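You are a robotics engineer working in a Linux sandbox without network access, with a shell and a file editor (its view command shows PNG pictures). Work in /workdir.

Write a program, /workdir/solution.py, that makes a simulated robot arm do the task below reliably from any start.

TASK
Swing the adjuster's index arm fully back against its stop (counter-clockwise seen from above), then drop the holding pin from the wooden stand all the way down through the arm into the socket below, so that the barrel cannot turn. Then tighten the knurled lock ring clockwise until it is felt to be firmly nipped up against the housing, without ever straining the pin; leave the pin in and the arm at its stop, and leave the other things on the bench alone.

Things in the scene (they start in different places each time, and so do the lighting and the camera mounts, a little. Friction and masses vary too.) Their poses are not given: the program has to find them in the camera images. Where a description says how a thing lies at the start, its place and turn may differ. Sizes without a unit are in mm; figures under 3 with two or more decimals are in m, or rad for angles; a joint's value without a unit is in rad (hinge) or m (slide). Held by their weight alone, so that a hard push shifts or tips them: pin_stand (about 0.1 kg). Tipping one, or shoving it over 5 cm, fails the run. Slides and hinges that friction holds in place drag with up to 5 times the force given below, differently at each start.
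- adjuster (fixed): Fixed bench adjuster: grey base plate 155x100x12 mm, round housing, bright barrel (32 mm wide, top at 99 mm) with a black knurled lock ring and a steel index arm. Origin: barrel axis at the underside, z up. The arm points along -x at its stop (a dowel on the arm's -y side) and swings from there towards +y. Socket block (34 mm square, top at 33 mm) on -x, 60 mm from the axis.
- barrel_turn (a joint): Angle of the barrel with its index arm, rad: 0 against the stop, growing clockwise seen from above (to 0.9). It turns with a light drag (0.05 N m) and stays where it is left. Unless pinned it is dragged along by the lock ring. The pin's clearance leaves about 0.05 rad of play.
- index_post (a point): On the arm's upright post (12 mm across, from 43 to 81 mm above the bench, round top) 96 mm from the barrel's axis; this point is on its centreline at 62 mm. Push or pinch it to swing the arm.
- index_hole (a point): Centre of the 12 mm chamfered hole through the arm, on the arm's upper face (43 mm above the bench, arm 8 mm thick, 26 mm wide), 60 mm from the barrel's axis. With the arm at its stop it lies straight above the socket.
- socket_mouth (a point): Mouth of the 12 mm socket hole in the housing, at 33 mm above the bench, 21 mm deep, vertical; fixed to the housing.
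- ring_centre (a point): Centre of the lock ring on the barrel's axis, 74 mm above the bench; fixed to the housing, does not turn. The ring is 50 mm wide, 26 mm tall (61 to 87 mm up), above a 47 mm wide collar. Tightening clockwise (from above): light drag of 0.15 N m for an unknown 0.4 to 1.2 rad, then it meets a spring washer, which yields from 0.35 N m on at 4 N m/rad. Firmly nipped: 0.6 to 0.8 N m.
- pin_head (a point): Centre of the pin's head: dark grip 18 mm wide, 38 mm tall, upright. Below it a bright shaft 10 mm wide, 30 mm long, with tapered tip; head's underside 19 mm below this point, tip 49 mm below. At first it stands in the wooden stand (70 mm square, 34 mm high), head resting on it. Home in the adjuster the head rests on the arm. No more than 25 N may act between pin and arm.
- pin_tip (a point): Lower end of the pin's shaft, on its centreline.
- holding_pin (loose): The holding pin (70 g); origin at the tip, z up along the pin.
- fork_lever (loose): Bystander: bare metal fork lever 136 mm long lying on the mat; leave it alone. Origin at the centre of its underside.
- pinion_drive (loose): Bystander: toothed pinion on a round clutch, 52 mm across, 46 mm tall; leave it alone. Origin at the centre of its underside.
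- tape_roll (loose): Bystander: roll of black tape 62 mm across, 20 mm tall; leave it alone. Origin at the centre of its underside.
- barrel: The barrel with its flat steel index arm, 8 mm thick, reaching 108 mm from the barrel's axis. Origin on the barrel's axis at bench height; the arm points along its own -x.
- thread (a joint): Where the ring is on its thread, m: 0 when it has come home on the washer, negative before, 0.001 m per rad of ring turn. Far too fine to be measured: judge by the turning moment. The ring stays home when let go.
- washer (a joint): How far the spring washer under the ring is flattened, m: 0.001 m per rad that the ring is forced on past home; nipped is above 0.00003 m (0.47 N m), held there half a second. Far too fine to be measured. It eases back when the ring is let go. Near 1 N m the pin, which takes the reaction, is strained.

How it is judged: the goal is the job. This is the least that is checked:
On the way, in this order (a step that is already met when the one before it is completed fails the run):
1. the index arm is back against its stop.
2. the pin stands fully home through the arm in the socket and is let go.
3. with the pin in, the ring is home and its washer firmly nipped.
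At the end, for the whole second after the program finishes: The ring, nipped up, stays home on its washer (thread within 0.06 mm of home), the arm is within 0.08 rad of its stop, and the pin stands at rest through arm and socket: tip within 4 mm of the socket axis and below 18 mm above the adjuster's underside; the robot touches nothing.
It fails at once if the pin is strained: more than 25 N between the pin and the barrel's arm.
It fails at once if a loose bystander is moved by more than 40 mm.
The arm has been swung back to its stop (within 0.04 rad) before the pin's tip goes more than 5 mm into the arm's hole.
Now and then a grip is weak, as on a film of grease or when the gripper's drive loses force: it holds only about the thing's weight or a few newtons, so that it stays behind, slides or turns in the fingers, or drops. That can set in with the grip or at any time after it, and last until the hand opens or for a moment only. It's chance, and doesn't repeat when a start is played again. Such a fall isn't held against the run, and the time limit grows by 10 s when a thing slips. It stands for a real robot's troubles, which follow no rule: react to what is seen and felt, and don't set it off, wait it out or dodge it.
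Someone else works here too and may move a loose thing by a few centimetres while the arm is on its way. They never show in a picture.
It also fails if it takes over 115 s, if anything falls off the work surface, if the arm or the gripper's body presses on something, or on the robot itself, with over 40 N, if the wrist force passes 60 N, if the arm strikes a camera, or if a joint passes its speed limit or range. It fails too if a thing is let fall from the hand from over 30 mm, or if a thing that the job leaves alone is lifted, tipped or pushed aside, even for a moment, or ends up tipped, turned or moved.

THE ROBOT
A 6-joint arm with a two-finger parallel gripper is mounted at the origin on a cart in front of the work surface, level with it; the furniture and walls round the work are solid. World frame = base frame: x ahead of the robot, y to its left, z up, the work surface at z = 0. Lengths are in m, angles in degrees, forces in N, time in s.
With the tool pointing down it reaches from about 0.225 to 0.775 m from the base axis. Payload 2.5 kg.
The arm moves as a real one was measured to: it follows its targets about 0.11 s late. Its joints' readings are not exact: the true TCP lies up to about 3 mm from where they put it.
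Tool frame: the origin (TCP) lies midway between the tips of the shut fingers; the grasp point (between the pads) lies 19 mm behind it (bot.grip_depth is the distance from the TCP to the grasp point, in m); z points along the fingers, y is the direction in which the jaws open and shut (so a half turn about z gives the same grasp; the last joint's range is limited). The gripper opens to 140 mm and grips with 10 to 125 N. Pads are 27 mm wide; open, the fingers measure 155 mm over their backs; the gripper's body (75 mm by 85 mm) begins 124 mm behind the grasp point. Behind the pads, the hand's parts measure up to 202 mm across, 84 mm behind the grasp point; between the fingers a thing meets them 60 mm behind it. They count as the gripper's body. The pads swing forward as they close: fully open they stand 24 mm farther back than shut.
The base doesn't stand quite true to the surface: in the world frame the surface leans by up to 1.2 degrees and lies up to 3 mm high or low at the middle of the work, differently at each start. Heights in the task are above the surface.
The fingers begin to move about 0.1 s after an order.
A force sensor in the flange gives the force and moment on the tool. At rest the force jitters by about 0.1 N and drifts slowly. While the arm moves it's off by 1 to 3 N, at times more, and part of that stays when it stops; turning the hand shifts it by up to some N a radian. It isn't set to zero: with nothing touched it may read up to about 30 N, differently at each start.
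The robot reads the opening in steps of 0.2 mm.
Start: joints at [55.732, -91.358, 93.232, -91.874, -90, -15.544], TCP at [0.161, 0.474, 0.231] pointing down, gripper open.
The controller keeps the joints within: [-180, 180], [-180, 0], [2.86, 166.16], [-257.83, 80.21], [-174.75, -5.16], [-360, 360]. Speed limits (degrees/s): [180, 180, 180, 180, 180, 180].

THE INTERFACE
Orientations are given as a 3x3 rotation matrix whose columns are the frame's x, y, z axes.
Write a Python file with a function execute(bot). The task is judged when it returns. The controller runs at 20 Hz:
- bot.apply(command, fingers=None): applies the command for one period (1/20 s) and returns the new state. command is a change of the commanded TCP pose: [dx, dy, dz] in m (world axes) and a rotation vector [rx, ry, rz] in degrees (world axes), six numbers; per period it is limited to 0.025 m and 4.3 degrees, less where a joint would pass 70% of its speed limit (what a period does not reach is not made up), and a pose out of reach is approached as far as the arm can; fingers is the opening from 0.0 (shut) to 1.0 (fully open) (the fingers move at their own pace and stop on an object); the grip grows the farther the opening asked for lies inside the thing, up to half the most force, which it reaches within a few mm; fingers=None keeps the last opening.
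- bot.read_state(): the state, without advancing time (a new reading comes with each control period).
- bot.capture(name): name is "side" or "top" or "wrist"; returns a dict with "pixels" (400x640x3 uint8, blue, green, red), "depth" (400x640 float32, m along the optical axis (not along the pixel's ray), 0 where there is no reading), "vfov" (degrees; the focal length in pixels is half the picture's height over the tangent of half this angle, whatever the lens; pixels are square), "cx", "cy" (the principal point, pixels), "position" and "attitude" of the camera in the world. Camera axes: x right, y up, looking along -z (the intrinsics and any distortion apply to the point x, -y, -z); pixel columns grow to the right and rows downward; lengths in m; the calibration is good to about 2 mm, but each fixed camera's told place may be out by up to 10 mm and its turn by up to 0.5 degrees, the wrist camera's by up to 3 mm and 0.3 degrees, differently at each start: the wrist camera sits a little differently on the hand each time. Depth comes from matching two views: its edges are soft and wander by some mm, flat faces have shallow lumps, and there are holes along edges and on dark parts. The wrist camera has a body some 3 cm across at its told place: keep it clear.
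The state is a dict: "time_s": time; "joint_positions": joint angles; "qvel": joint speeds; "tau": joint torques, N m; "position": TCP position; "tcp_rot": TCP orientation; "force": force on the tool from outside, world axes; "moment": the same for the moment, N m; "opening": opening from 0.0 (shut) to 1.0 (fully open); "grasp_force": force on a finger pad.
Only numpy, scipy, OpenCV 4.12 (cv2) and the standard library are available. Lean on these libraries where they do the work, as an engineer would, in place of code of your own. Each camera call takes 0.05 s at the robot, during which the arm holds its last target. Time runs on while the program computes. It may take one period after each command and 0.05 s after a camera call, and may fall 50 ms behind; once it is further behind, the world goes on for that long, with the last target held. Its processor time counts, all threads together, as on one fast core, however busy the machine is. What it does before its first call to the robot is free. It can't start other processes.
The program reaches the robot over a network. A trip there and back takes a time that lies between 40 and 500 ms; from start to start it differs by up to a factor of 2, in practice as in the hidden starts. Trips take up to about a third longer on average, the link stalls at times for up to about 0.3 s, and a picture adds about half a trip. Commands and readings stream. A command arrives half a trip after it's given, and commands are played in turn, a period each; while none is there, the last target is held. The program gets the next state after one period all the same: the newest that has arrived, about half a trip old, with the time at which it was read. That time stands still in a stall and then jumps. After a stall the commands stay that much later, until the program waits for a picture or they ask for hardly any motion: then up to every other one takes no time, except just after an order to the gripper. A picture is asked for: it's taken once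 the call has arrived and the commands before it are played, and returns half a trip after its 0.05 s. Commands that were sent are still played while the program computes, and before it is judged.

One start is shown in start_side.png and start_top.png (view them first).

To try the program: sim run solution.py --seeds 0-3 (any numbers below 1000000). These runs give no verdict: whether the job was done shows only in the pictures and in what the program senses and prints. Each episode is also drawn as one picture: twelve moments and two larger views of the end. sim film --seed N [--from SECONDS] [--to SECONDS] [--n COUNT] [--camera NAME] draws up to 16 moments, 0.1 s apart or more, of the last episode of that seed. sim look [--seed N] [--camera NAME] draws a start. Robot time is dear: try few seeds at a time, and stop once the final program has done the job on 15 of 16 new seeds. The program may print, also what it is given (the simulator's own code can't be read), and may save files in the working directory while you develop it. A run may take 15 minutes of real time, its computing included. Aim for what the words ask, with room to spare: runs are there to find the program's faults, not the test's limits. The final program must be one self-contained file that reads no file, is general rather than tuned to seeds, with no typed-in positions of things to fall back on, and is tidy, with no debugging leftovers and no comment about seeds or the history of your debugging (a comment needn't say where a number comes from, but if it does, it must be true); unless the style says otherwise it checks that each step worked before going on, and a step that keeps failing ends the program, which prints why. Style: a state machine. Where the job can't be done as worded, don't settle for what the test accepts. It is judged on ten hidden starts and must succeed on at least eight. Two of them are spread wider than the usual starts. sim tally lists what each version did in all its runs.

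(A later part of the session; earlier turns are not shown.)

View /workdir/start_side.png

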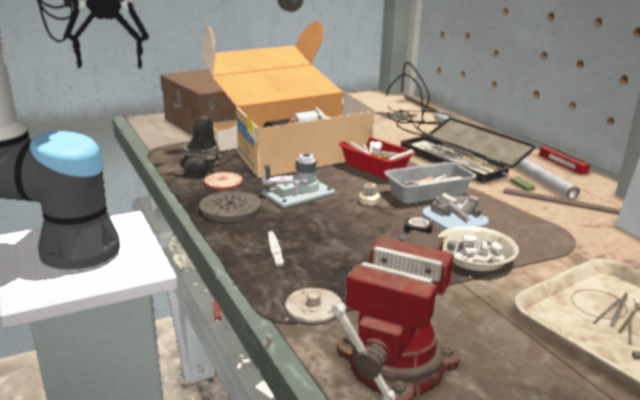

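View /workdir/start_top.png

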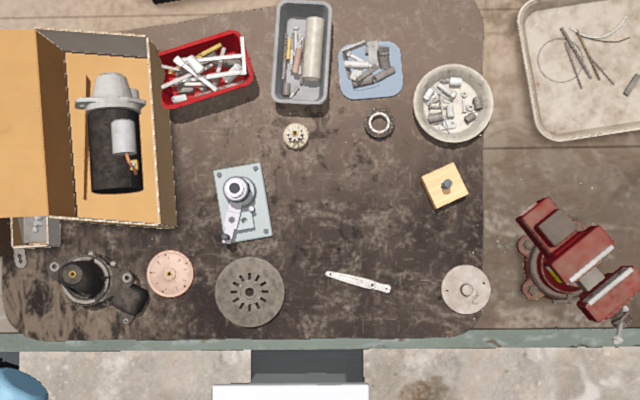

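```bash
cd /workdir; cat > solution.py <<'E'
"""Swing the adjuster's index arm to its stop, pin it, and nip up the lock ring.

The job is a state machine (class Job). The top camera finds things roughly, the wrist
camera exactly, and every contact is made by feel. Readings arrive late, so near a contact
the command is never allowed more than a small lead over the newest reading: that bounds
the force whatever the link's delay.

Lengths are in m, angles in rad, forces in N. Heights are above the bench.
"""
from collections import Counter

import cv2
import numpy as np
from scipy import ndimage
from scipy.spatial.transform import Rotation

# The adjuster, in its own frame
PLATE_X, PLATE_HALF_Y, PLATE_TOP = (-0.100, 0.055), 0.050, 0.012
BARREL_TOP, BORE_RADIUS, RING_RADIUS = 0.099, 0.011, 0.025
ARM_TOP, HOLE_REACH = 0.043, 0.060
POST_REACH, POST_RADIUS = 0.096, 0.008      # the radius is that of the post's round top
WASHER_YIELD, WASHER_RATE = 0.35, 4.0       # N m, N m/rad

# The pin and its stand
HEAD_RADIUS, HEAD_LENGTH = 0.009, 0.038
SHAFT_RADIUS, SHAFT_LENGTH = 0.005, 0.030
STAND_WIDTH, STAND_TOP = 0.070, 0.034

# The robot
PERIOD = 0.05
FULL_OPENING, PAD_HALF_WIDTH = 0.140, 0.0135
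# Boxes round the fingers, links, wrist and camera: (lowest, highest) corner in the tool frame
HAND_BOXES = [((-0.020, -0.040, -0.06), (0.020, 0.040, 0.00)),
              ((-0.035, -0.085, -0.15), (0.035, 0.085, -0.06)),
              ((-0.065, -0.065, -0.40), (0.065, 0.065, -0.14)),
              ((0.030, -0.030, -0.26), (0.105, 0.050, -0.19))]

# How the job is done
NARROW, WIDE = 0.044, 0.074                 # openings round the pin or post, and round the ring
PIN_FIRM, PIN_LIGHT = 0.014, 0.0175         # openings asked for; held lightly, the pin slides at about 11 N
RING_FIRM = 0.042
LOOK_HEIGHT, CLEAR_HEIGHT = 0.135, 0.115    # heights of the TCP
POST_GRIP_HEIGHT, RING_GRIP_HEIGHT = 0.055, 0.062
PIN_GRIP_HEIGHT = 0.007                     # TCP above the underside of the pin's head
RING_START, RING_STROKE = 0.7, 1.5          # the hand's heading on the ring, and how far it may turn from there
NIP_TORQUE = 0.70                           # N m
MAX_FAILURES = 4                            # of any one state

Z = np.array([0.0, 0.0, 1.0])


class StepFailed(Exception):
    """A step did not work; `retry` is the state to go on from, if there is one."""

    def __init__(self, why, retry=None):
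        super().__init__(why)
        self.retry = retry


# ---------------------------------------------------------------- geometry

def unit(v):
    return v / np.linalg.norm(v)


def turn(rotvec):
    return Rotation.from_rotvec(rotvec).as_matrix()


def rotvec_between(a, b):
    """World rotation vector that takes orientation a to orientation b."""
    return Rotation.from_matrix(b @ a.T).as_rotvec()


def bearing(point):
    return np.arctan2(point[1], point[0])


class Frame:
    """A frame standing on the bench: z is the bench's normal, x has the given heading."""

    def __init__(self, origin, up, heading=0.0):
        self.origin, self.up, self.heading = origin, up, heading
        self.y = unit(np.cross(up, [np.cos(heading), np.sin(heading), 0.0]))
        self.x = np.cross(self.y, up)
        self.axes = np.column_stack([self.x, self.y, up])

    def world(self, x, y, z):
        return self.origin + np.stack(np.broadcast_arrays(x, y, z), -1) @ self.axes.T

    def local(self, points):
        return (points - self.origin) @ self.axes

    def under(self, point):
        """The same frame, slid along the bench to stand under a point."""
        return Frame(point - self.up * self.local(point)[2], self.up, self.heading)

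    def turned(self, angle):
        return Frame(self.origin, self.up, self.heading + angle)

    def tool(self, pitch=0.0):
        """Tool orientation with the jaws along y and the fingers down, the hand leaning towards x by `pitch`."""
        return turn(self.y * pitch) @ (self.axes * [1, -1, -1])


# ---------------------------------------------------------------- vision

class View:
    """A picture as a point cloud, with the bench's plane fitted round the point `near`."""

    def __init__(self, picture, near=None, radius=0.2):
        self.position, self.attitude = picture["position"], picture["attitude"]
        self.cx, self.cy = picture["cx"], picture["cy"]
        depth = np.where(picture["depth"] > 0, picture["depth"], np.nan)
        self.focal = depth.shape[0] / 2 / np.tan(np.radians(picture["vfov"]) / 2)
        rows, cols = np.indices(depth.shape)
        rays = np.dstack([(cols - self.cx) / self.focal, (self.cy - rows) / self.focal, -np.ones(depth.shape)])
        self.points = (rays * depth[..., None]) @ self.attitude.T + self.position
        colour = picture["pixels"].astype(np.float32)
        self.grey = colour.mean(axis=2)
        self.warmth = colour[..., 2] - colour[..., 0]
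        self.bench = self._fit_bench(self.position if near is None else near, radius)
        self.height = (self.points - self.bench.origin) @ self.bench.up

    def _fit_bench(self, near, radius):
        points = self.points[::3, ::3].reshape(-1, 3)
        points = points[(np.hypot(*(points - near)[:, :2].T) < radius) & (abs(points[:, 2]) < 0.03)]
        if len(points) < 300:
            raise StepFailed("the bench is not in view")
        design = np.c_[points[:, :2] - near[:2], np.ones(len(points))]
        plane = np.array([0.0, 0.0, np.percentile(points[:, 2], 35)])
        for band in (0.008, 0.006, 0.004, 0.003, 0.002, 0.0015, 0.0015):
            flat = abs(design @ plane - points[:, 2]) < band
            plane = np.linalg.lstsq(design[flat], points[flat, 2], rcond=None)[0]
        return Frame(np.r_[near[:2], plane[2]], unit(np.r_[-plane[:2], 1.0]))

    def around(self, point, radius):
        """Mask of what lies within a horizontal distance of a point."""
        return np.hypot(self.points[..., 0] - point[0], self.points[..., 1] - point[1]) < radius

    def sample(self, image, points):
        """Values of an image where world points appear in it; NaN outside it."""
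        x, y, z = np.moveaxis((points - self.position) @ self.attitude, -1, 0)
        pixel = [self.cy + self.focal * y / z, self.cx - self.focal * x / z]
        return ndimage.map_coordinates(image, pixel, order=1, cval=np.nan)

    def blobs(self, mask):
        """The connected patches of a mask, each as (its points, its area as the camera sees it)."""
        labels, _ = ndimage.label(ndimage.binary_closing(mask))
        for index, box in enumerate(ndimage.find_objects(labels), 1):
            points = self.points[box][(labels[box] == index) & mask[box]]
            if len(points) >= 12:
                distance = np.median((self.position - points) @ self.attitude[:, 2])
                yield points, len(points) * (distance / self.focal) ** 2

    def fit_disc(self, image, centre, radius, search):
        """Refine the centre of a level disc that is darker in `image` than its surroundings."""
        pitch = 0.0002
        plane = Frame(centre, self.bench.up)
        inner = round(radius / pitch) + 6
        half = inner + round(search / pitch)
        y, x = np.mgrid[-half:half + 1, -half:half + 1] * pitch
        patch = np.nan_to_num(self.sample(image, plane.world(x, y, 0.0))).astype(np.float32)
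        off_rim = (np.hypot(*np.mgrid[-inner:inner + 1, -inner:inner + 1]) - radius / pitch) / 2.5
        rim = (off_rim * np.exp(-off_rim ** 2 / 2)).astype(np.float32)
        col, row = cv2.minMaxLoc(cv2.matchTemplate(patch, rim, cv2.TM_CCOEFF))[3]
        return plane.world((col - half + inner) * pitch, (row - half + inner) * pitch, 0.0)


def find_barrel_roughly(view):
    """The best match within reach to a lone tower of the ring's size, seen from high above, or None."""
    heights = ndimage.median_filter(np.nan_to_num(view.height), 3).astype(np.float32)
    pixel = view.position[2] / view.focal
    half = round(0.075 / pixel)
    reach = np.hypot(*np.mgrid[-half:half + 1, -half:half + 1]) * pixel
    tower = np.interp(reach, [0.017, 0.026, 0.036, 0.07], [BARREL_TOP, 0.07, 0.02, 0.01])
    weight = np.where(reach < RING_RADIUS, 2.0, reach < 0.075)
    misfit = cv2.matchTemplate(heights, tower.astype(np.float32), cv2.TM_SQDIFF, mask=weight.astype(np.float32))
    possible = view.around(np.zeros(3), 0.8) & ~view.around(np.zeros(3), 0.24) & (view.height > 0.06)
    possible = possible[half:-half, half:-half]
    if not possible.any():
        return None
    return view.points[half:-half, half:-half][possible][np.argmin(misfit[possible])]


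def find_stand(view):
    """Centre of the top of the wood-coloured square that best fits the stand, or None."""
    best, least = None, 0.045
    for points, area in view.blobs((view.warmth > 35) & (view.height > 0.015) & (view.height < 0.06)):
        centre, sides, _ = cv2.minAreaRect((points[:, :2] * 1000).astype(np.float32))
        misfit = (abs(np.array(sides) / 1000 - STAND_WIDTH).sum() + abs(np.sqrt(area) - STAND_WIDTH)
                  + abs(np.median(view.bench.local(points)[:, 2]) - STAND_TOP))
        if misfit < least:
            best, least = np.r_[np.array(centre) / 1000, np.median(points[:, 2])], misfit
    return best


def find_barrel_top(view):
    """Centre of the dark bore in the barrel's top, or None."""
    for points, area in view.blobs(abs(view.height - BARREL_TOP) < 0.005):
        if 0.0005 < area < 0.0012 and np.ptp(points[:, :2], axis=0).max() < 0.045:
            centre = view.bench.under(points.mean(axis=0)).world(0.0, 0.0, BARREL_TOP)
            return view.fit_disc(view.grey, centre, BORE_RADIUS, 0.003)
    return None


def plate_outline(margin):
    """x and y of points along the four edges of the base plate, `margin` outside them."""
    along = np.linspace(PLATE_X[0] + 0.005, PLATE_X[1] - 0.005, 60)
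    across = np.linspace(-PLATE_HALF_Y + 0.005, PLATE_HALF_Y - 0.005, 60)
    flat = np.ones(60)
    return (np.array([along, along, flat * (PLATE_X[0] - margin), flat * (PLATE_X[1] + margin)]),
            np.array([flat * (PLATE_HALF_Y + margin), flat * -(PLATE_HALF_Y + margin), across, across]))


def align_to_plate(view, barrel):
    """Turn the barrel's frame to the base plate: roughly by depth, then by its edges in the picture."""
    def edge_steps(frame, image, margin, width):
        inside, outside = (view.sample(image, frame.world(*plate_outline(margin + side * width), PLATE_TOP))
                           for side in (-1, 1))
        return np.nan_to_num(inside - outside).sum(axis=1)

    raised = np.where(view.height < 0.02, np.clip(view.height, 0, PLATE_TOP), np.nan)
    rough = max((barrel.turned(a) for a in np.radians(np.arange(-180, 180, 1.5))),
                key=lambda frame: edge_steps(frame, raised, 0.0, 0.003).sum())
    brightness = np.log(view.grey + 20)
    margins = np.linspace(-0.0012, 0.0012, 9)
    return max((rough.turned(a) for a in np.radians(np.linspace(-3, 3, 61))),
               key=lambda frame: np.max([edge_steps(frame, brightness, m, 0.0006) for m in margins], axis=0).sum())


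def arm_angle(view, adjuster):
    """The arm's angle from its stop, from its upper face beyond the ring and the dowel, or None."""
    x, y, _ = adjuster.local(view.points[abs(view.height - ARM_TOP) < 0.003]).T
    reach, angle = np.hypot(x, y), np.arctan2(y, -x)
    on_arm = (reach > 0.054) & (reach < 0.108) & (angle > -0.4) & (angle < 1.3)
    if on_arm.sum() < 150:
        return None
    on_arm &= abs(angle - np.median(angle[on_arm])) * reach < 0.018
    return np.arctan2(y[on_arm].mean(), -x[on_arm].mean())


def find_pin_top(view, near, within, lowest, highest):
    """Centre of the top of an upright pin's head near a point and between two heights, or None."""
    for points, area in view.blobs(view.around(near, within) & (view.height > lowest) & (view.height < highest)):
        heights = view.bench.local(points)[:, 2]
        top = points[heights > np.percentile(heights, 80) - 0.002]
        if 0.00014 < area * len(top) / len(points) < 0.0004 and np.ptp(top[:, :2], axis=0).max() < 0.026:
            return top.mean(axis=0)
    return None


def find_lying_pin(view):
    """Frame under the head of a pin lying free on the bench, with x towards its tip, or None."""
    best, least = None, 0.0035
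    x, y = np.mgrid[-0.026:0.056:0.002, -0.016:0.0161:0.002]
    radius = np.select([abs(x) < HEAD_LENGTH / 2, (x > 0) & (x < HEAD_LENGTH / 2 + SHAFT_LENGTH)],
                       [HEAD_RADIUS, SHAFT_RADIUS], 0.0)
    shape = np.where(abs(y) < radius, HEAD_RADIUS + np.sqrt(np.maximum(radius ** 2 - y ** 2, 0.0)), 0.0)
    shape = ndimage.gaussian_filter(shape, 0.8)
    for points, area in view.blobs((view.height > 0.0148) & (view.height < 0.022)):
        if not 0.0002 < area < 0.0009:
            continue
        centre = points.mean(axis=0)
        axis = np.linalg.svd((points - centre)[:, :2], full_matrices=False)[2][0]
        for direction in (axis, -axis):
            rough = view.bench.under(centre).turned(bearing(direction))
            for along in np.linspace(-0.01, 0.004, 8):
                frame = rough.under(rough.world(along, 0.0, 0.0))
                error = abs(view.sample(view.height, frame.world(x, y, HEAD_RADIUS)) - shape)
                misfit = np.nan_to_num(np.minimum(error, 0.01), nan=0.004).mean()
                if misfit < least:
                    best, least = frame, misfit
    return best


# ---------------------------------------------------------------- motion

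class Hand:
    """Keeps the commanded tool pose, the force sensor's zero and the wrist camera's corrections."""

    def __init__(self, bot):
        self.bot = bot
        self.state = bot.read_state()
        self.position, self.rotation = self.state["position"], self.state["tcp_rot"]
        self.asked_opening = FULL_OPENING
        self.zero = np.zeros((2, 3))                                      # these three in the tool frame
        self.camera_shift, self.camera_tilt = np.zeros(3), np.zeros(3)

    @property
    def time(self):
        return self.state["time_s"]

    @property
    def opening(self):
        return self.state["opening"] * FULL_OPENING

    @property
    def holding(self):
        return self.state["grasp_force"] > 0.5 or self.opening > self.asked_opening + 0.002

    def _raw_wrench(self):
        return np.array([self.state["force"], self.state["moment"]]) @ self.state["tcp_rot"]

    @property
    def force(self):
        return self.state["tcp_rot"] @ (self._raw_wrench() - self.zero)[0]

    @property
    def twist(self):
        """Moment on the tool about its own axis, positive when it resists a clockwise turn."""
        return -(self._raw_wrench() - self.zero)[1, 2]

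    def step(self, position=None, rotation=None):
        position = self.position if position is None else position
        rotation = self.rotation if rotation is None else rotation
        command = np.r_[position - self.position, np.degrees(rotvec_between(self.rotation, rotation))]
        self.state = self.bot.apply(command, fingers=self.asked_opening / FULL_OPENING)
        self.position, self.rotation = position, rotation

    def wait_for(self, condition, seconds):
        """Hold still until a condition is met; False if the time runs out first."""
        until = self.time + seconds - PERIOD / 2
        while self.time < until:
            self.step()
            if condition():
                return True
        return False

    def wait(self, seconds):
        self.wait_for(lambda: False, seconds)

    def tare(self):
        readings = []
        for _ in range(4):
            self.step()
            readings.append(self._raw_wrench())
        self.zero = np.mean(readings, axis=0)

    def glide(self, position, rotation=None, speed=0.35):
        """Send a smooth straight move without waiting for the arm to follow it."""
        start, start_rotation = self.position, self.rotation
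        spin = rotvec_between(start_rotation, start_rotation if rotation is None else rotation)
        distance, angle = np.linalg.norm(position - start), np.linalg.norm(spin)
        seconds = max(np.pi / 2 * max(distance / speed, angle / 1.3), 2 * np.sqrt(distance), PERIOD)
        for phase in np.linspace(0, np.pi, int(np.ceil(seconds / PERIOD)) + 1)[1:]:
            share = (1 - np.cos(phase)) / 2
            self.step(start + share * (position - start), turn(share * spin) @ start_rotation)

    def settle(self):
        """Wait until the arm is seen on its target; False if it does not get there."""
        return self.wait_for(lambda: np.linalg.norm(self.state["position"] - self.position) < 0.0003
                             and np.linalg.norm(rotvec_between(self.state["tcp_rot"], self.rotation)) < 0.002, 1.5)

    def move(self, position, rotation=None, speed=0.35):
        """Move through free space and arrive, making up whatever the controller cut short."""
        rotation = self.rotation if rotation is None else rotation
        for _ in range(3):
            self.glide(position, rotation, speed)
            if self.settle():
                return
            self.position, self.rotation = self.state["position"], self.state["tcp_rot"]
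        raise StepFailed(f"the arm cannot reach {position.round(3)}")

    def give_way(self, axis):
        """One period's small sideways move, square to an axis, that eases the sideways force."""
        sideways = self.force - axis * (self.force @ axis)
        size = np.linalg.norm(sideways)
        return sideways * max(1 - 2.0 / max(size, 1e-6), 0.0) * 0.0001 * PERIOD

    def feel(self, direction, distance, lead, limit, yielding=False):
        """Advance, never commanding more than `lead` beyond the newest reading.

        True once the distance is covered; False as soon as the hand sticks or meets more than `limit`.
        """
        goal = self.position @ direction + distance
        mark, marked = self.state["position"] @ direction, self.time
        while (reached := self.state["position"] @ direction) < goal - 0.0003:
            if reached > mark + 0.0003:
                mark, marked = reached, self.time
            if -self.force @ direction > limit or self.time > marked + 2.0:
                return False
            advance = np.clip(min(reached + lead, goal) - self.position @ direction, 0.0, lead / 4)
            self.step(self.position + direction * advance + (self.give_way(direction) if yielding else 0.0))
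        return True

    def open(self, opening):
        self.asked_opening = opening
        if not self.wait_for(lambda: self.opening > opening - 0.002, 3.0):
            raise StepFailed("the fingers do not open")

    def close(self, opening):
        """Close on something; False if the fingers meet nothing."""
        self.asked_opening = opening
        self.wait_for(lambda: self.state["grasp_force"] > 5.0 or self.opening < opening + 0.0005, 2.0)
        self.wait(0.2)
        return self.holding

    def view(self, picture, near):
        """A wrist picture taken in the present pose, corrected for the camera's mount."""
        return View(dict(picture, position=picture["position"] + self.rotation @ self.camera_shift,
                         attitude=turn(self.rotation @ self.camera_tilt) @ picture["attitude"]), near)

    def look(self, near):
        return self.view(self.bot.capture("wrist"), near)

    def pin_top_depth(self, view):
        """How far behind the TCP the top of a pin between the pads lies, or None."""
        x, y, z = ((view.points[::2].reshape(-1, 3) - self.position) @ self.rotation).T
        between = (abs(x) < 0.005) & (abs(y) < 0.004) & (z > -0.05) & (z < 0.002)
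        return -np.median(z[between]) if between.sum() > 25 else None


# ---------------------------------------------------------------- the job

class Job:
    """The state machine. Each state returns the next one, or raises StepFailed.

    survey > measure > swing_arm > check_arm > find_pin > pick_pin > carry_pin > insert_pin
           > check_pin > grip_ring > tighten_ring > final_check
    A pin that is lost or will not go in:  search_pin > lift_fallen_pin > stow_pin > check_arm
    """

    def __init__(self, bot):
        self.bot, self.hand = bot, Hand(bot)
        self.scene = None           # points of everything that stands up from the bench
        self.barrel_guess = None    # the barrel's top, roughly
        self.stand = None           # centre of the stand's top
        self.adjuster = None        # the adjuster's frame
        self.arm = None             # the arm's angle from its stop
        self.stop_felt = False
        self.pin = None             # frame under the pin's head
        self.head_height = None     # of the head's underside, where the pin stands
        self.top_depth = None       # the pin's top behind the TCP, as gripped
        self.tip = None             # the held pin's tip in the tool frame
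        self.stow_pose = None       # frame and pitch that hold the pin upright over the stand
        self.twist_drift = None     # the unloaded sensor's twist against the hand's turn on the ring

    def run(self):
        state, failures = self.survey, Counter()
        while state is not None:
            try:
                state = state()
            except StepFailed as failure:
                name = state.__name__
                failures[name] += 1
                if failure.retry is None or failures[name] >= MAX_FAILURES:
                    print(f"Giving up in {name}: {failure}")
                    return
                print(f"{self.hand.time:.1f} s, {name}: {failure}; going on with {failure.retry.__name__}")
                state = failure.retry

    # Moves that several states use

    def rise(self, height=CLEAR_HEIGHT):
        short = height - self.adjuster.local(self.hand.position)[2]
        if short > 0:
            self.hand.glide(self.hand.position + self.adjuster.up * short)

    def let_go(self, opening=NARROW):
        self.hand.open(opening)
        self.rise()

    def go_to_look(self, frame, back=0.09, height=LOOK_HEIGHT):
        """Stand back from a frame's origin so that the wrist camera sees it beyond the fingers."""
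        self.hand.asked_opening = NARROW
        self.hand.move(frame.world(-back, 0.0, height), frame.tool())

    def look_at(self, frame, back=0.09, height=LOOK_HEIGHT):
        self.go_to_look(frame, back, height)
        return self.hand.look(frame.origin)

    def is_clear(self, position, rotation):
        """Whether the hand in this pose is within reach and clear of the things on the bench."""
        points = (self.scene - position) @ rotation
        struck = sum(((points > low) & (points < high)).all(axis=1).sum() for low, high in HAND_BOXES)
        return struck < 5 and 0.3 < np.hypot(*(position - 0.34 * rotation[:, 2])[:2]) < 0.8

    def enter_hole(self, mouth, frame, margin):
        """Feel the held pin's tip into a hole whose height is known to `margin`, trying beside it if need be."""
        hand = self.hand
        for x, y in ((0, 0), (1, 0), (-1, 0), (0, 1), (0, -1)):
            above = mouth + frame.axes @ [0.0025 * x, 0.0025 * y, margin] - hand.rotation @ self.tip
            hand.move(above, speed=0.1)
            hand.tare()
            if hand.feel(-frame.up, 2 * margin + 0.003, lead=0.0007, limit=12.0, yielding=True):
                return True
            hand.glide(above)
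        return False

    def seat_pin(self, mouth, up, short):
        """Lower the entered pin to `short` of its seat, held so lightly that it slides before it is strained."""
        hand = self.hand
        hand.asked_opening = PIN_LIGHT
        light = hand.wait_for(lambda: hand.state["grasp_force"] < 7.0, 1.5)
        to_go = (hand.position + hand.rotation @ self.tip - mouth) @ up + SHAFT_LENGTH - short
        hand.feel(-up, to_go, lead=0.003 if light else 0.0007, limit=7.0, yielding=True)

    def pin_at_socket(self, view):
        """Centre of the pin's top if the pin stands in the arm's hole, or None."""
        home = ARM_TOP + HEAD_LENGTH
        return find_pin_top(view, self.adjuster.world(-HOLE_REACH, 0.0, 0.0), 0.018, home - 0.008, home + SHAFT_LENGTH)

    def pin_in_stand(self, view, near, within):
        """Centre of the pin's top if the pin stands in the stand, or None."""
        height = STAND_TOP + HEAD_LENGTH
        top = find_pin_top(view, near, within, height - 0.007, height + 0.007)
        return None if top is None else view.fit_disc(view.warmth, top, HEAD_RADIUS, 0.0016)

    # Finding the adjuster

    def survey(self):
        """Find the adjuster and the stand roughly from above."""
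        view = View(self.bot.capture("top"), radius=0.3)
        self.scene = view.points[view.height > 0.025]
        self.barrel_guess, self.stand = find_barrel_roughly(view), find_stand(view)
        if self.barrel_guess is None or self.stand is None:
            raise StepFailed("the adjuster or the stand is not to be seen", self.survey)
        return self.measure

    def measure(self):
        """Locate the adjuster from two sides; the difference gives the error of the camera's mount."""
        hand = self.hand
        front = Frame(self.barrel_guess * [1, 1, 0], Z, bearing(self.barrel_guess))
        side = front.turned(np.pi / 2)
        hand.asked_opening = NARROW
        hand.glide(side.world(-0.09, 0.0, max(hand.position[2], 0.23)), side.tool(), speed=0.45)
        side_view = self.look_at(side)
        self.go_to_look(front)
        picture = self.bot.capture("wrist")
        front_view = hand.view(picture, front.origin)
        side_top, front_top = find_barrel_top(side_view), find_barrel_top(front_view)
        if side_top is None or front_top is None:
            raise StepFailed("the barrel is not where the top camera showed it", self.measure)

        def correction(from_side, from_front):
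            """The offset, fixed to the tool, that makes both views agree; as a world vector for the front one."""
            offset = np.linalg.solve((side.tool() - front.tool())[:2, :2], (from_front - from_side)[:2])
            return front.tool()[:, :2] @ offset

        tilt = np.cross(Z, correction(side_view.bench.up, front_view.bench.up))
        shift = correction(side_top, front_top) - np.cross(tilt, front_top - front_view.position)
        if np.linalg.norm(shift) > 0.01:
            raise StepFailed("the two views of the barrel disagree", self.measure)
        hand.camera_tilt += hand.rotation.T @ tilt
        hand.camera_shift += hand.rotation.T @ shift

        view = hand.view(picture, front.origin)
        top = find_barrel_top(view)
        if top is not None:
            self.adjuster = align_to_plate(view, view.bench.under(top))
            self.arm = arm_angle(view, self.adjuster)
        if self.arm is None:
            raise StepFailed("the index arm is not to be seen", self.measure)
        return self.swing_arm

    # The index arm

    def swing_arm(self):
        """Straddle the post and push it round with one pad until the stop is felt."""
        hand, adjuster = self.hand, self.adjuster

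        def pushing(angle, gap=0.0, height=POST_GRIP_HEIGHT):
            frame = adjuster.turned(-angle)
            return frame.world(-POST_REACH, gap + POST_RADIUS - NARROW / 2, height), frame.tool()

        hand.move(*pushing(self.arm, 0.009, 0.095))
        hand.tare()
        if not hand.feel(-adjuster.up, 0.095 - POST_GRIP_HEIGHT, lead=0.012, limit=8.0):
            self.rise()
            raise StepFailed("a finger met something beside the post", self.check_arm)
        nearly = min(self.arm, 0.04)
        hand.glide(*pushing(self.arm), speed=0.04)
        for angle in np.linspace(self.arm, nearly, int((self.arm - nearly) / 0.02) + 2):
            hand.step(*pushing(angle))
            if np.linalg.norm(hand.force) > 12.0:
                break
        hand.settle()
        self.stop_felt = not hand.feel(-adjuster.y, 0.012, lead=0.0015, limit=7.0)
        hand.glide(hand.position + adjuster.y * 0.008)
        self.rise()
        return self.check_arm

    def check_arm(self):
        angle = arm_angle(self.look_at(self.adjuster), self.adjuster)
        if angle is None:
            raise StepFailed("the index arm is not to be seen", self.check_arm)
        self.arm = angle
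        if angle > 0.028 or not self.stop_felt:
            raise StepFailed(f"the arm is not against its stop (seen at {angle:.3f} rad)", self.swing_arm)
        return self.find_pin

    # The pin

    def find_pin(self):
        view = self.look_at(self.adjuster.under(self.stand), back=0.07)
        top = self.pin_in_stand(view, self.stand, 0.09)
        if top is None:
            raise StepFailed("the pin is not in its stand", self.search_pin)
        bench = Frame(view.bench.under(top).origin, self.adjuster.up, self.adjuster.heading)
        self.pin, self.head_height = bench.under(top), STAND_TOP
        return self.pick_pin

    def pick_pin(self):
        """Take the upright pin by its head, looking again on the way in case it has been moved."""
        hand, up, in_stand = self.hand, self.pin.up, self.head_height == STAND_TOP
        retry = self.find_pin if in_stand else self.check_pin
        top_height = self.head_height + HEAD_LENGTH
        if in_stand:
            hand.move(self.pin.world(0.0, 0.0, top_height + 0.014), self.pin.tool())
            top = self.pin_in_stand(hand.look(self.pin.origin), self.pin.origin, 0.018)
            if top is None or np.hypot(*self.pin.local(top)[:2]) > 0.005:
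                self.stand = self.pin.world(0.0, 0.0, STAND_TOP)
                self.rise()
                raise StepFailed("the pin is no longer where it was seen", retry)
            self.pin = self.pin.under(top)
            self.stand = self.pin.world(0.0, 0.0, STAND_TOP)
        hand.move(self.pin.world(0.0, 0.0, top_height + 0.005), self.pin.tool())
        hand.tare()
        if not hand.feel(-up, 0.011, lead=0.0025, limit=6.0):
            self.rise()
            raise StepFailed("a finger came down on the pin", retry)
        hand.move(self.pin.world(0.0, 0.0, self.head_height + PIN_GRIP_HEIGHT), speed=0.08)
        view = hand.look(self.pin.origin)
        top = find_pin_top(view, self.pin.origin, 0.016, top_height - 0.007, top_height + 0.007)
        self.top_depth = hand.pin_top_depth(view)
        if top is None or self.top_depth is None or np.hypot(*self.pin.local(top)[:2]) > 0.003:
            self.rise()
            raise StepFailed("the pin is not midway between the pads", retry)

        if hand.close(PIN_FIRM):
            hand.move(hand.position + up * 0.018, speed=0.08)
            depth = hand.pin_top_depth(hand.look(self.pin.origin))
            if hand.holding and depth is not None and abs(depth - self.top_depth) < 0.002:
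                return self.carry_pin
            hand.feel(-up, 0.016, lead=0.002, limit=4.0)
        self.let_go()
        raise StepFailed("the pin did not come up with the fingers", retry)

    def carry_pin(self):
        """Carry the pin to the arm's hole, low unless the barrel or the post is in the way."""
        hand, adjuster = self.hand, self.adjuster
        path = np.linspace(adjuster.local(hand.position)[:2], [-HOLE_REACH, 0.0], 50)
        free = np.hypot(*path.T).min() > 0.042 and np.hypot(*(path + [POST_REACH, 0.0]).T).min() > 0.025
        height = CLEAR_HEIGHT if free else CLEAR_HEIGHT + BARREL_TOP - ARM_TOP
        self.rise(height)
        hand.glide(adjuster.world(-HOLE_REACH, 0.0, height), speed=0.3)
        hand.move(adjuster.world(-HOLE_REACH, 0.0, CLEAR_HEIGHT))
        depth = hand.pin_top_depth(hand.look(adjuster.origin))
        if not hand.holding:
            raise StepFailed("the pin slipped out of the fingers", self.search_pin)
        if depth is None:
            raise StepFailed("the pin is felt but not seen between the pads", self.carry_pin)
        self.tip = Z * (PIN_GRIP_HEIGHT + SHAFT_LENGTH + self.top_depth - depth)
        return self.insert_pin

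    def insert_pin(self):
        mouth = self.adjuster.world(-HOLE_REACH, 0.0, ARM_TOP)
        if not self.enter_hole(mouth, self.adjuster, margin=0.002):
            self.rise(CLEAR_HEIGHT + BARREL_TOP - ARM_TOP)
            self.stow_pose = self.adjuster, 0.0
            raise StepFailed("the pin will not enter the arm's hole", self.stow_pin)
        self.seat_pin(mouth, self.adjuster.up, short=0.001)
        self.let_go()
        return self.check_pin

    def check_pin(self):
        view = self.look_at(self.adjuster)
        top = self.pin_at_socket(view)
        if top is None:
            raise StepFailed("the pin is not in the arm's hole", self.search_pin)
        proud = view.bench.local(top)[2] - HEAD_LENGTH - ARM_TOP
        if proud > 0.0025:
            self.pin, self.head_height = self.adjuster.under(top), ARM_TOP + proud
            self.rise(self.head_height + HEAD_LENGTH + 0.03)
            raise StepFailed(f"the pin stands {proud * 1000:.0f} mm proud", self.pick_pin)
        return self.grip_ring

    # A pin that is lost

    def search_pin(self):
        """Look for the pin in the socket, in the stand, and lying between and round the two."""
        self.hand.open(NARROW)
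        self.rise(0.2)
        socket = self.adjuster.world(-HOLE_REACH, 0.0, 0.0)
        for share, x in ((0.5, 0.0), (0.0, 0.0), (1.0, 0.0), (0.5, -0.14), (0.5, 0.1)):
            spot = self.adjuster.under(socket + share * (self.stand - socket) + self.adjuster.x * x)
            view = self.look_at(spot, back=0.1, height=0.22)
            stand = find_stand(view)
            self.stand = self.stand if stand is None else stand
            if self.pin_at_socket(view) is not None:
                return self.check_pin
            if self.pin_in_stand(view, self.stand, 0.03) is not None:
                return self.check_arm
            self.pin = find_lying_pin(view)
            if self.pin is not None:
                return self.lift_fallen_pin
        raise StepFailed("the pin is not to be seen standing, or lying free on the bench")

    def lift_fallen_pin(self):
        """Grip the lying pin with the hand leaning back from its tip; leaning the other way sets it upright."""
        hand, up = self.hand, self.adjuster.up
        view = self.look_at(self.adjuster.under(self.stand), back=0.07)
        mouth = find_stand(view)
        if mouth is None:
            raise StepFailed("the stand is not to be seen", self.search_pin)
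        self.stand = view.fit_disc(view.warmth, mouth, 0.006, 0.004)
        pin = find_lying_pin(self.look_at(self.adjuster.under(self.pin.origin), back=0.07))
        if pin is None:
            raise StepFailed("the fallen pin is no longer where it was seen", self.search_pin)

        sign = 1.0 if pin.x @ pin.origin > 0 else -1.0          # keeps the camera away from the base
        frame = Frame(pin.origin, up, bearing(sign * pin.x))
        for lean in np.radians([45, 35, 25]):
            corner = PAD_HALF_WIDTH * np.array([sign * np.cos(lean), 0.0, np.sin(lean)])   # lowest pad corner to TCP
            rotation, pitch = frame.tool(-sign * lean), sign * (np.pi / 2 - lean)
            stows = [Frame(self.stand, up, bearing(self.stand) + a) for a in np.radians([70, -70, 88, -88, 45, -45, 0])]
            stows = [stow for stow in stows if self.is_clear(stow.world(0.0, 0.0, 0.045), stow.tool(pitch))]
            if stows and self.is_clear(frame.world(*corner), rotation):
                break
        else:
            raise StepFailed("there is no room for the hand round the fallen pin")

        hand.asked_opening = 0.034
        hand.glide(frame.world(0.0, 0.0, LOOK_HEIGHT), frame.tool())
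        hand.glide(frame.world(*corner + [0.0, 0.0, 0.1]), rotation)
        hand.move(frame.world(*corner + [0.0, 0.0, 0.022]), speed=0.15)
        hand.tare()
        hand.feel(-up, 0.03, lead=0.002, limit=4.0)
        touch = hand.state["position"]
        if frame.local(touch)[2] > corner[2] + 0.007:
            self.rise()
            raise StepFailed("a finger came down on something beside the fallen pin", self.search_pin)
        hand.move(touch + up * 0.002)
        if not hand.close(PIN_FIRM):
            self.let_go()
            raise StepFailed("the fingers missed the fallen pin", self.search_pin)
        tip = touch + frame.axes @ ([sign * (HEAD_LENGTH / 2 + SHAFT_LENGTH), 0.0, HEAD_RADIUS] - corner)
        self.tip = rotation.T @ (tip - hand.position)
        self.stow_pose = stows[0], pitch
        self.rise(0.16)
        hand.glide(hand.position, frame.tool())
        return self.stow_pin

    def stow_pin(self):
        """Put the held pin back into the stand, to be picked up afresh."""
        hand, (frame, pitch) = self.hand, self.stow_pose
        above = self.stand - frame.tool(pitch) @ self.tip + frame.up * 0.08
        hand.glide(above, frame.tool())
        hand.move(above, frame.tool(pitch))
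        held = hand.holding
        if held:
            hand.glide(above - frame.up * 0.06)
            if not self.enter_hole(self.stand, frame, margin=0.004):
                raise StepFailed("the pin will not go back into the stand")
            self.seat_pin(self.stand, frame.up, short=0.008)
            hand.open(NARROW)
            hand.glide(above)
        hand.glide(above, frame.tool())
        if not held:
            raise StepFailed("the pin slipped out of the fingers", self.search_pin)
        return self.check_arm

    # The lock ring

    def ring_turn(self):
        """How far the hand is seen to have turned clockwise from its starting heading on the ring."""
        return RING_START - rotvec_between(self.adjuster.tool(), self.hand.state["tcp_rot"]) @ self.adjuster.up

    def grip_ring(self):
        """Note how the sensor's zero drifts over the turn to come, then take hold of the ring."""
        hand, start = self.hand, self.adjuster.turned(RING_START)
        above = start.world(0.0, 0.0, 0.11)
        hand.asked_opening = WIDE
        if self.twist_drift is None:
            hand.move(above, start.turned(-RING_STROKE).tool())
            samples = []
            for angle in np.linspace(RING_STROKE, 0.0, 36):
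                hand.step(above, start.turned(-angle).tool())
                samples.append((self.ring_turn(), hand.twist))
            self.twist_drift = np.polynomial.Polynomial.fit(*np.transpose(samples), deg=2)
        hand.move(above, start.tool())
        hand.tare()
        if not hand.feel(-start.up, 0.11 - RING_GRIP_HEIGHT, lead=0.015, limit=8.0):
            self.rise()
            raise StepFailed("a finger met something beside the ring", self.check_pin)
        hand.settle()
        hand.tare()
        if not hand.close(RING_FIRM) or abs(hand.opening - 2 * RING_RADIUS) > 0.007:
            self.let_go(WIDE)
            raise StepFailed("the fingers did not close on the ring", self.check_pin)
        return self.tighten_ring

    def tighten_ring(self):
        """Turn until the washer has pushed back with the nip's moment for a second.

        The command leads the newest reading only by the angle that would bring the washer to
        that moment if it were met at once, so the moment is approached from below.
        """
        hand, start = self.hand, self.adjuster.turned(RING_START)
        sent, held, until = 0.0, [], hand.time + 25.0
        nipped, problem = False, None
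        while not nipped and problem is None:
            turned = self.ring_turn()
            torque = hand.twist - self.twist_drift(turned) + self.twist_drift(0.0)
            allowed = turned + (NIP_TORQUE - max(torque, WASHER_YIELD)) / WASHER_RATE
            held = held + [(hand.time, hand.twist)] if torque > NIP_TORQUE - 0.06 else []
            if not held:
                sent += np.clip(min(allowed, RING_STROKE) - sent, 0.0, 0.25 * PERIOD)
            hand.step(hand.position + hand.give_way(start.up), start.turned(-sent).tool())
            if held and held[-1][0] - held[0][0] > 1.0:
                nipped = True
            elif hand.state["grasp_force"] < 25.0:
                problem = "the grip on the ring has gone weak"
            elif not held and turned > RING_STROKE - 0.01 or hand.time > until:
                problem = "the ring did not come up firm; it may be slipping in the fingers"
            elif np.linalg.norm(hand.force) > 35.0:
                problem = "the hand is binding on the ring"

        hand.open(WIDE)
        hand.wait(0.1)
        if nipped:
            unloaded = []
            for _ in range(4):
                hand.step()
                unloaded.append(hand.twist)
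            torque = np.mean(held[-8:], axis=0)[1] - np.mean(unloaded)
            print(f"Ring nipped at {torque:.2f} N m after {sent:.2f} rad")
            problem = "the ring is not tight enough" if torque < 0.6 else None
        self.rise()
        if problem:
            raise StepFailed(problem, self.grip_ring)
        return self.final_check

    def final_check(self):
        view = self.look_at(self.adjuster)
        top, angle = self.pin_at_socket(view), arm_angle(view, self.adjuster)
        if top is None or angle is None:
            raise StepFailed("the pin or the arm is not to be seen", self.final_check)
        proud = view.bench.local(top)[2] - HEAD_LENGTH - ARM_TOP
        if proud > 0.0025 or angle > 0.07:
            raise StepFailed(f"the pin stands {proud * 1000:.0f} mm proud and the arm at {angle:.3f} rad")
        print(f"Done at {self.hand.time:.1f} s: pin home ({proud * 1000:+.1f} mm), arm at {angle:.3f} rad")
        return None


def execute(bot):
    Job(bot).run()
E
sed -i 's/A.tool,/A.tool(),/' tr.py; rm -f d/r_*; sim run dev.py --seeds 0-3
```

```text
seed 0: ran (55.84 s, 0.33 s of it while the program computed)
  peaks (forces smoothed over 0.04 s; joint_speed as a share of its limit): {'wrist_N': 10.24, 'joint_speed': 0.45}
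  printed:
    Ring nipped at 0.68 N m after 1.31 rad
    Done at 54.1 s: pin home (+0.4 mm), arm at 0.033 rad
    survey@0.0 measure@0.0 swing_arm@6.5 check_arm@15.0 find_pin@15.7 pick_pin@17.4 carry_pin@24.3 insert_pin@26.9 check_pin@36.7 grip_ring@37.5 ring_turn@39.2 ring_turn@39.3 ring_turn@39.3 ring_turn@39.4 ring_turn@39.4 ring_turn@39.5 ring_turn@39.5 ring_turn@39.6 ring_turn@39.6 ring_turn@39.7 ring_turn@39.7 ring_turn@39.8 ring_turn@39.8 ring_turn@39.9 ring_turn@39.9 ring_turn@40.0 ring_turn@40.0 ring_turn@40.1 ring_turn@40.1 ring_turn@40.2 ring_turn@40.2 ring_turn@40.3 ring_turn@40.3 ring_turn@40.4 ring_turn@40.4 ring_turn@40.5 ring_turn@40.5 ring_turn@40.6 ring_turn@40.6 ring_turn@40.7 ring_turn@40.7 ring_turn@40.8 ring_turn@40.8 ring_turn@40.9 ring_turn@40.9 ring_turn@41.0 tighten_ring@44.1 ring_turn@44.1 ring_turn@44.1 ring_turn@44.2 ring_turn@44.2 ring_turn@44.3 ring_turn@44.3 ring_turn@44.4 ring_turn@44.4 ring_turn@44.5 ring_turn@44.5 ring_turn@44.6 ring_turn@44.6 ring_turn@44.7 ring_turn@44.7 ring_turn@44.8 ring_turn@44.8 ring_turn@44.9 ring_turn@44.9 ring_turn@45.0 ring_turn@45.0 ring_turn@45.1 ring_turn@45.1 ring_turn@45.2 ring_turn@45.2 ring_turn@45.3 ring_turn@45.3 ring_turn@45.4 ring_turn@45.4 ring_turn@45.5 ring_turn@45.5 ring_turn@45.6 ring_turn@45.6 ring_turn@45.7 ring_turn@45.7 ring_turn@45.8 ring_turn@45.8 ring_turn@45.9 ring_turn@45.9 ring_turn@46.0 ring_turn@46.0 ring_turn@46.1 ring_turn@46.1 ring_turn@46.2 ring_turn@46.2 ring_turn@46.3 ring_turn@46.3 ring_turn@46.4 ring_turn@46.4 ring_turn@46.5 ring_turn@46.5 ring_turn@46.6 ring_turn@46.6 ring_turn@46.7 ring_turn@46.7 ring_turn@46.8 ring_turn@46.8 ring_turn@46.9 ring_turn@46.9 ring_turn@47.0 ring_turn@47.0 ring_turn@47.1 ring_turn@47.1 ring_turn@47.2 ring_turn@47.2 ring_turn@47.3 ring_turn@47.3 ring_turn@47.4 ring_turn@47.4 ring_turn@47.5 ring_turn@47.5 ring_turn@47.6 ring_turn@47.6 ring_turn@47.7 ring_turn@47.7 ring_turn@47.8 ring_turn@47.8 ring_turn@47.9 ring_turn@47.9 ring_turn@48.0 ring_turn@48.0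 ring_turn@48.1 ring_turn@48.1 ring_turn@48.2 ring_turn@48.2 ring_turn@48.3 ring_turn@48.3 ring_turn@48.4 ring_turn@48.4 ring_turn@48.5 ring_turn@48.5 ring_turn@48.6 ring_turn@48.6 ring_turn@48.7 ring_turn@48.7 ring_turn@48.8 ring_turn@48.8 ring_turn@48.9 ring_turn@48.9 ring_turn@49.0 ring_turn@49.0 ring_turn@49.1 ring_turn@49.1 ring_turn@49.2 ring_turn@49.2 ring_turn@49.3 ring_turn@49.3 ring_turn@49.4 ring_turn@49.4 ring_turn@49.5 ring_turn@49.5 ring_turn@49.6 ring_turn@49.6 ring_turn@49.7 ring_turn@49.7 ring_turn@49.8 ring_turn@49.8 ring_turn@49.9 ring_turn@49.9 ring_turn@50.0 ring_turn@50.0 ring_turn@50.1 ring_turn@50.1 ring_turn@50.2 ring_turn@50.2 ring_turn@50.3 ring_turn@50.3 ring_turn@50.4 ring_turn@50.4 ring_turn@50.5 ring_turn@50.5 ring_turn@50.6 ring_turn@50.6 ring_turn@50.7 ring_turn@50.7 ring_turn@50.7 ring_turn@50.7 ring_turn@50.9 ring_turn@50.9 ring_turn@51.0 ring_turn@51.0 ring_turn@51.1 ring_turn@51.1 ring_turn@51.2 ring_turn@51.2 ring_turn@51.3 ring_turn@51.3 ring_turn@51.4 ring_turn@51.4 ring_turn@51.5 ring_turn@51.5 ring_turn@51.6 ring_turn@51.6 ring_turn@51.7 final_check@52.9
    /workdir/d/r_+5.14_1799221915.pk
seed 1: ran (47.74 s, 0.33 s of it while the program computed)
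  peaks (forces smoothed over 0.04 s; joint_speed as a share of its limit): {'wrist_N': 10.67, 'joint_speed': 0.45}
  printed:
    Ring nipped at 0.67 N m after 0.71 rad
    Done at 46.0 s: pin home (-0.1 mm), arm at 0.013 rad
    survey@0.0 measure@0.0 swing_arm@6.3 check_arm@13.2 find_pin@13.8 pick_pin@15.3 carry_pin@21.6 insert_pin@23.8 check_pin@32.3 grip_ring@33.0 ring_turn@34.7 ring_turn@34.8 ring_turn@34.8 ring_turn@34.9 ring_turn@34.9 ring_turn@35.0 ring_turn@35.0 ring_turn@35.1 ring_turn@35.1 ring_turn@35.2 ring_turn@35.2 ring_turn@35.3 ring_turn@35.3 ring_turn@35.4 ring_turn@35.4 ring_turn@35.5 ring_turn@35.5 ring_turn@35.6 ring_turn@35.6 ring_turn@35.7 ring_turn@35.7 ring_turn@35.8 ring_turn@35.8 ring_turn@35.8 ring_turn@35.9 ring_turn@36.0 ring_turn@36.0 ring_turn@36.1 ring_turn@36.1 ring_turn@36.1 ring_turn@36.2 ring_turn@36.3 ring_turn@36.3 ring_turn@36.4 ring_turn@36.4 ring_turn@36.5 tighten_ring@39.3 ring_turn@39.3 ring_turn@39.4 ring_turn@39.4 ring_turn@39.5 ring_turn@39.5 ring_turn@39.6 ring_turn@39.6 ring_turn@39.7 ring_turn@39.7 ring_turn@39.8 ring_turn@39.8 ring_turn@39.9 ring_turn@39.9 ring_turn@40.0 ring_turn@40.0 ring_turn@40.1 ring_turn@40.1 ring_turn@40.2 ring_turn@40.2 ring_turn@40.3 ring_turn@40.3 ring_turn@40.4 ring_turn@40.4 ring_turn@40.5 ring_turn@40.5 ring_turn@40.5 ring_turn@40.6 ring_turn@40.7 ring_turn@40.7 ring_turn@40.8 ring_turn@40.8 ring_turn@40.9 ring_turn@40.9 ring_turn@41.0 ring_turn@41.0 ring_turn@41.0 ring_turn@41.1 ring_turn@41.1 ring_turn@41.2 ring_turn@41.3 ring_turn@41.3 ring_turn@41.4 ring_turn@41.4 ring_turn@41.5 ring_turn@41.5 ring_turn@41.6 ring_turn@41.6 ring_turn@41.7 ring_turn@41.7 ring_turn@41.8 ring_turn@41.8 ring_turn@41.9 ring_turn@41.9 ring_turn@42.0 ring_turn@42.0 ring_turn@42.1 ring_turn@42.1 ring_turn@42.2 ring_turn@42.2 ring_turn@42.3 ring_turn@42.3 ring_turn@42.4 ring_turn@42.4 ring_turn@42.5 ring_turn@42.5 ring_turn@42.6 ring_turn@42.6 ring_turn@42.7 ring_turn@42.7 ring_turn@42.8 ring_turn@42.8 ring_turn@42.9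 ring_turn@42.9 ring_turn@43.0 ring_turn@43.0 ring_turn@43.1 ring_turn@43.1 ring_turn@43.2 ring_turn@43.2 ring_turn@43.3 ring_turn@43.3 ring_turn@43.4 ring_turn@43.4 ring_turn@43.5 ring_turn@43.5 ring_turn@43.6 ring_turn@43.6 ring_turn@43.7 final_check@45.0
    /workdir/d/r_+1.04_1799221912.pk
seed 2: ran (59.06 s, 0.33 s of it while the program computed)
  peaks (forces smoothed over 0.04 s; joint_speed as a share of its limit): {'wrist_N': 9.8, 'joint_speed': 0.46}
  printed:
    Ring nipped at 0.68 N m after 0.80 rad
    Done at 57.2 s: pin home (+0.2 mm), arm at 0.017 rad
    survey@0.0 measure@0.0 swing_arm@6.5 check_arm@15.3 find_pin@16.1 pick_pin@18.8 carry_pin@26.6 insert_pin@30.2 check_pin@41.3 grip_ring@42.2 ring_turn@44.1 ring_turn@44.2 ring_turn@44.2 ring_turn@44.3 ring_turn@44.3 ring_turn@44.4 ring_turn@44.4 ring_turn@44.5 ring_turn@44.5 ring_turn@44.6 ring_turn@44.6 ring_turn@44.7 ring_turn@44.7 ring_turn@44.8 ring_turn@44.8 ring_turn@44.9 ring_turn@44.9 ring_turn@45.0 ring_turn@45.0 ring_turn@45.1 ring_turn@45.1 ring_turn@45.2 ring_turn@45.2 ring_turn@45.3 ring_turn@45.3 ring_turn@45.4 ring_turn@45.4 ring_turn@45.5 ring_turn@45.5 ring_turn@45.5 ring_turn@45.6 ring_turn@45.7 ring_turn@45.7 ring_turn@45.8 ring_turn@45.8 ring_turn@45.9 tighten_ring@49.3 ring_turn@49.3 ring_turn@49.3 ring_turn@49.4 ring_turn@49.4 ring_turn@49.5 ring_turn@49.5 ring_turn@49.6 ring_turn@49.6 ring_turn@49.7 ring_turn@49.7 ring_turn@49.8 ring_turn@49.8 ring_turn@49.9 ring_turn@49.9 ring_turn@50.0 ring_turn@50.0 ring_turn@50.0 ring_turn@50.1 ring_turn@50.2 ring_turn@50.2 ring_turn@50.3 ring_turn@50.3 ring_turn@50.4 ring_turn@50.4 ring_turn@50.5 ring_turn@50.5 ring_turn@50.5 ring_turn@50.6 ring_turn@50.7 ring_turn@50.7 ring_turn@50.8 ring_turn@50.8 ring_turn@50.9 ring_turn@50.9 ring_turn@51.0 ring_turn@51.0 ring_turn@51.1 ring_turn@51.1 ring_turn@51.2 ring_turn@51.2 ring_turn@51.3 ring_turn@51.3 ring_turn@51.4 ring_turn@51.4 ring_turn@51.5 ring_turn@51.5 ring_turn@51.6 ring_turn@51.6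 ring_turn@51.7 ring_turn@51.7 ring_turn@51.8 ring_turn@51.8 ring_turn@51.9 ring_turn@51.9 ring_turn@52.0 ring_turn@52.0 ring_turn@52.0 ring_turn@52.1 ring_turn@52.2 ring_turn@52.2 ring_turn@52.3 ring_turn@52.3 ring_turn@52.4 ring_turn@52.4 ring_turn@52.5 ring_turn@52.5 ring_turn@52.6 ring_turn@52.6 ring_turn@52.7 ring_turn@52.7 ring_turn@52.8 ring_turn@52.8 ring_turn@52.9 ring_turn@52.9 ring_turn@53.0 ring_turn@53.0 ring_turn@53.1 ring_turn@53.1 ring_turn@53.2 ring_turn@53.2 ring_turn@53.3 ring_turn@53.3 ring_turn@53.4 ring_turn@53.4 ring_turn@53.5 ring_turn@53.5 ring_turn@53.6 ring_turn@53.6 ring_turn@53.7 ring_turn@53.7 ring_turn@53.7 ring_turn@53.8 ring_turn@53.9 ring_turn@53.9 ring_turn@54.0 ring_turn@54.0 ring_turn@54.1 ring_turn@54.1 ring_turn@54.2 ring_turn@54.2 ring_turn@54.3 ring_turn@54.3 ring_turn@54.4 ring_turn@54.4 ring_turn@54.5 ring_turn@54.5 ring_turn@54.6 final_check@55.9
    /workdir/d/r_-0.13_1799221915.pk
seed 3: ran (51.28 s, 0.34 s of it while the program computed)
  peaks (forces smoothed over 0.04 s; joint_speed as a share of its limit): {'wrist_N': 9.52, 'joint_speed': 0.43}
  printed:
    Ring nipped at 0.69 N m after 0.87 rad
    Done at 49.5 s: pin home (-0.1 mm), arm at 0.015 rad
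    survey@0.0 measure@0.0 swing_arm@6.7 check_arm@14.1 find_pin@14.9 pick_pin@17.0 carry_pin@23.6 insert_pin@26.1 check_pin@35.0 grip_ring@35.8 ring_turn@37.5 ring_turn@37.5 ring_turn@37.6 ring_turn@37.6 ring_turn@37.7 ring_turn@37.7 ring_turn@37.8 ring_turn@37.8 ring_turn@37.9 ring_turn@37.9 ring_turn@38.0 ring_turn@38.0 ring_turn@38.1 ring_turn@38.1 ring_turn@38.2 ring_turn@38.2 ring_turn@38.3 ring_turn@38.4 ring_turn@38.4 ring_turn@38.5 ring_turn@38.5 ring_turn@38.5 ring_turn@38.6 ring_turn@38.6 ring_turn@38.7 ring_turn@38.8 ring_turn@38.8 ring_turn@38.9 ring_turn@38.9 ring_turn@39.0 ring_turn@39.0 ring_turn@39.0 ring_turn@39.1 ring_turn@39.1 ring_turn@39.2 ring_turn@39.2 tighten_ring@42.2 ring_turn@42.2 ring_turn@42.3 ring_turn@42.3 ring_turn@42.3 ring_turn@42.4 ring_turn@42.4 ring_turn@42.5 ring_turn@42.5 ring_turn@42.6 ring_turn@42.6 ring_turn@42.7 ring_turn@42.7 ring_turn@42.8 ring_turn@42.8 ring_turn@42.9 ring_turn@43.0 ring_turn@43.0 ring_turn@43.0 ring_turn@43.1 ring_turn@43.2 ring_turn@43.2 ring_turn@43.2 ring_turn@43.3 ring_turn@43.4 ring_turn@43.4 ring_turn@43.4 ring_turn@43.5 ring_turn@43.5 ring_turn@43.6 ring_turn@43.6 ring_turn@43.7 ring_turn@43.8 ring_turn@43.8 ring_turn@43.9 ring_turn@43.9 ring_turn@43.9 ring_turn@44.0 ring_turn@44.0 ring_turn@44.1 ring_turn@44.1 ring_turn@44.2 ring_turn@44.2 ring_turn@44.3 ring_turn@44.3 ring_turn@44.4 ring_turn@44.4 ring_turn@44.5 ring_turn@44.5 ring_turn@44.6 ring_turn@44.6 ring_turn@44.7 ring_turn@44.7 ring_turn@44.8 ring_turn@44.9 ring_turn@44.9 ring_turn@44.9 ring_turn@45.0 ring_turn@45.0 ring_turn@45.1 ring_turn@45.1 ring_turn@45.2 ring_turn@45.2 ring_turn@45.3 ring_turn@45.3 ring_turn@45.4 ring_turn@45.4 ring_turn@45.5 ring_turn@45.5 ring_turn@45.6 ring_turn@45.6 ring_turn@45.7 ring_turn@45.8 ring_turn@45.8 ring_turn@45.8 ring_turn@45.9 ring_turn@46.0 ring_turn@46.0 ring_turn@46.0 ring_turn@46.1 ring_turn@46.1 ring_turn@46.2 ring_turn@46.2 ring_turn@46.3 ring_turn@46.4 ring_turn@46.4 ring_turn@46.5 ring_turn@46.5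 ring_turn@46.5 ring_turn@46.6 ring_turn@46.6 ring_turn@46.7 ring_turn@46.8 ring_turn@46.8 ring_turn@46.8 ring_turn@46.9 ring_turn@47.0 ring_turn@47.0 ring_turn@47.0 ring_turn@47.1 final_check@48.4
    /workdir/d/r_+4.45_1799221910.pk
seed 0 drawn, picture: /workdir/pics/film_12_0.png
seed 1 drawn, picture: /workdir/pics/film_12_1.png
seed 2 drawn, picture: /workdir/pics/film_12_2.png
seed 3 drawn, picture: /workdir/pics/film_12_3.png
4 run
```

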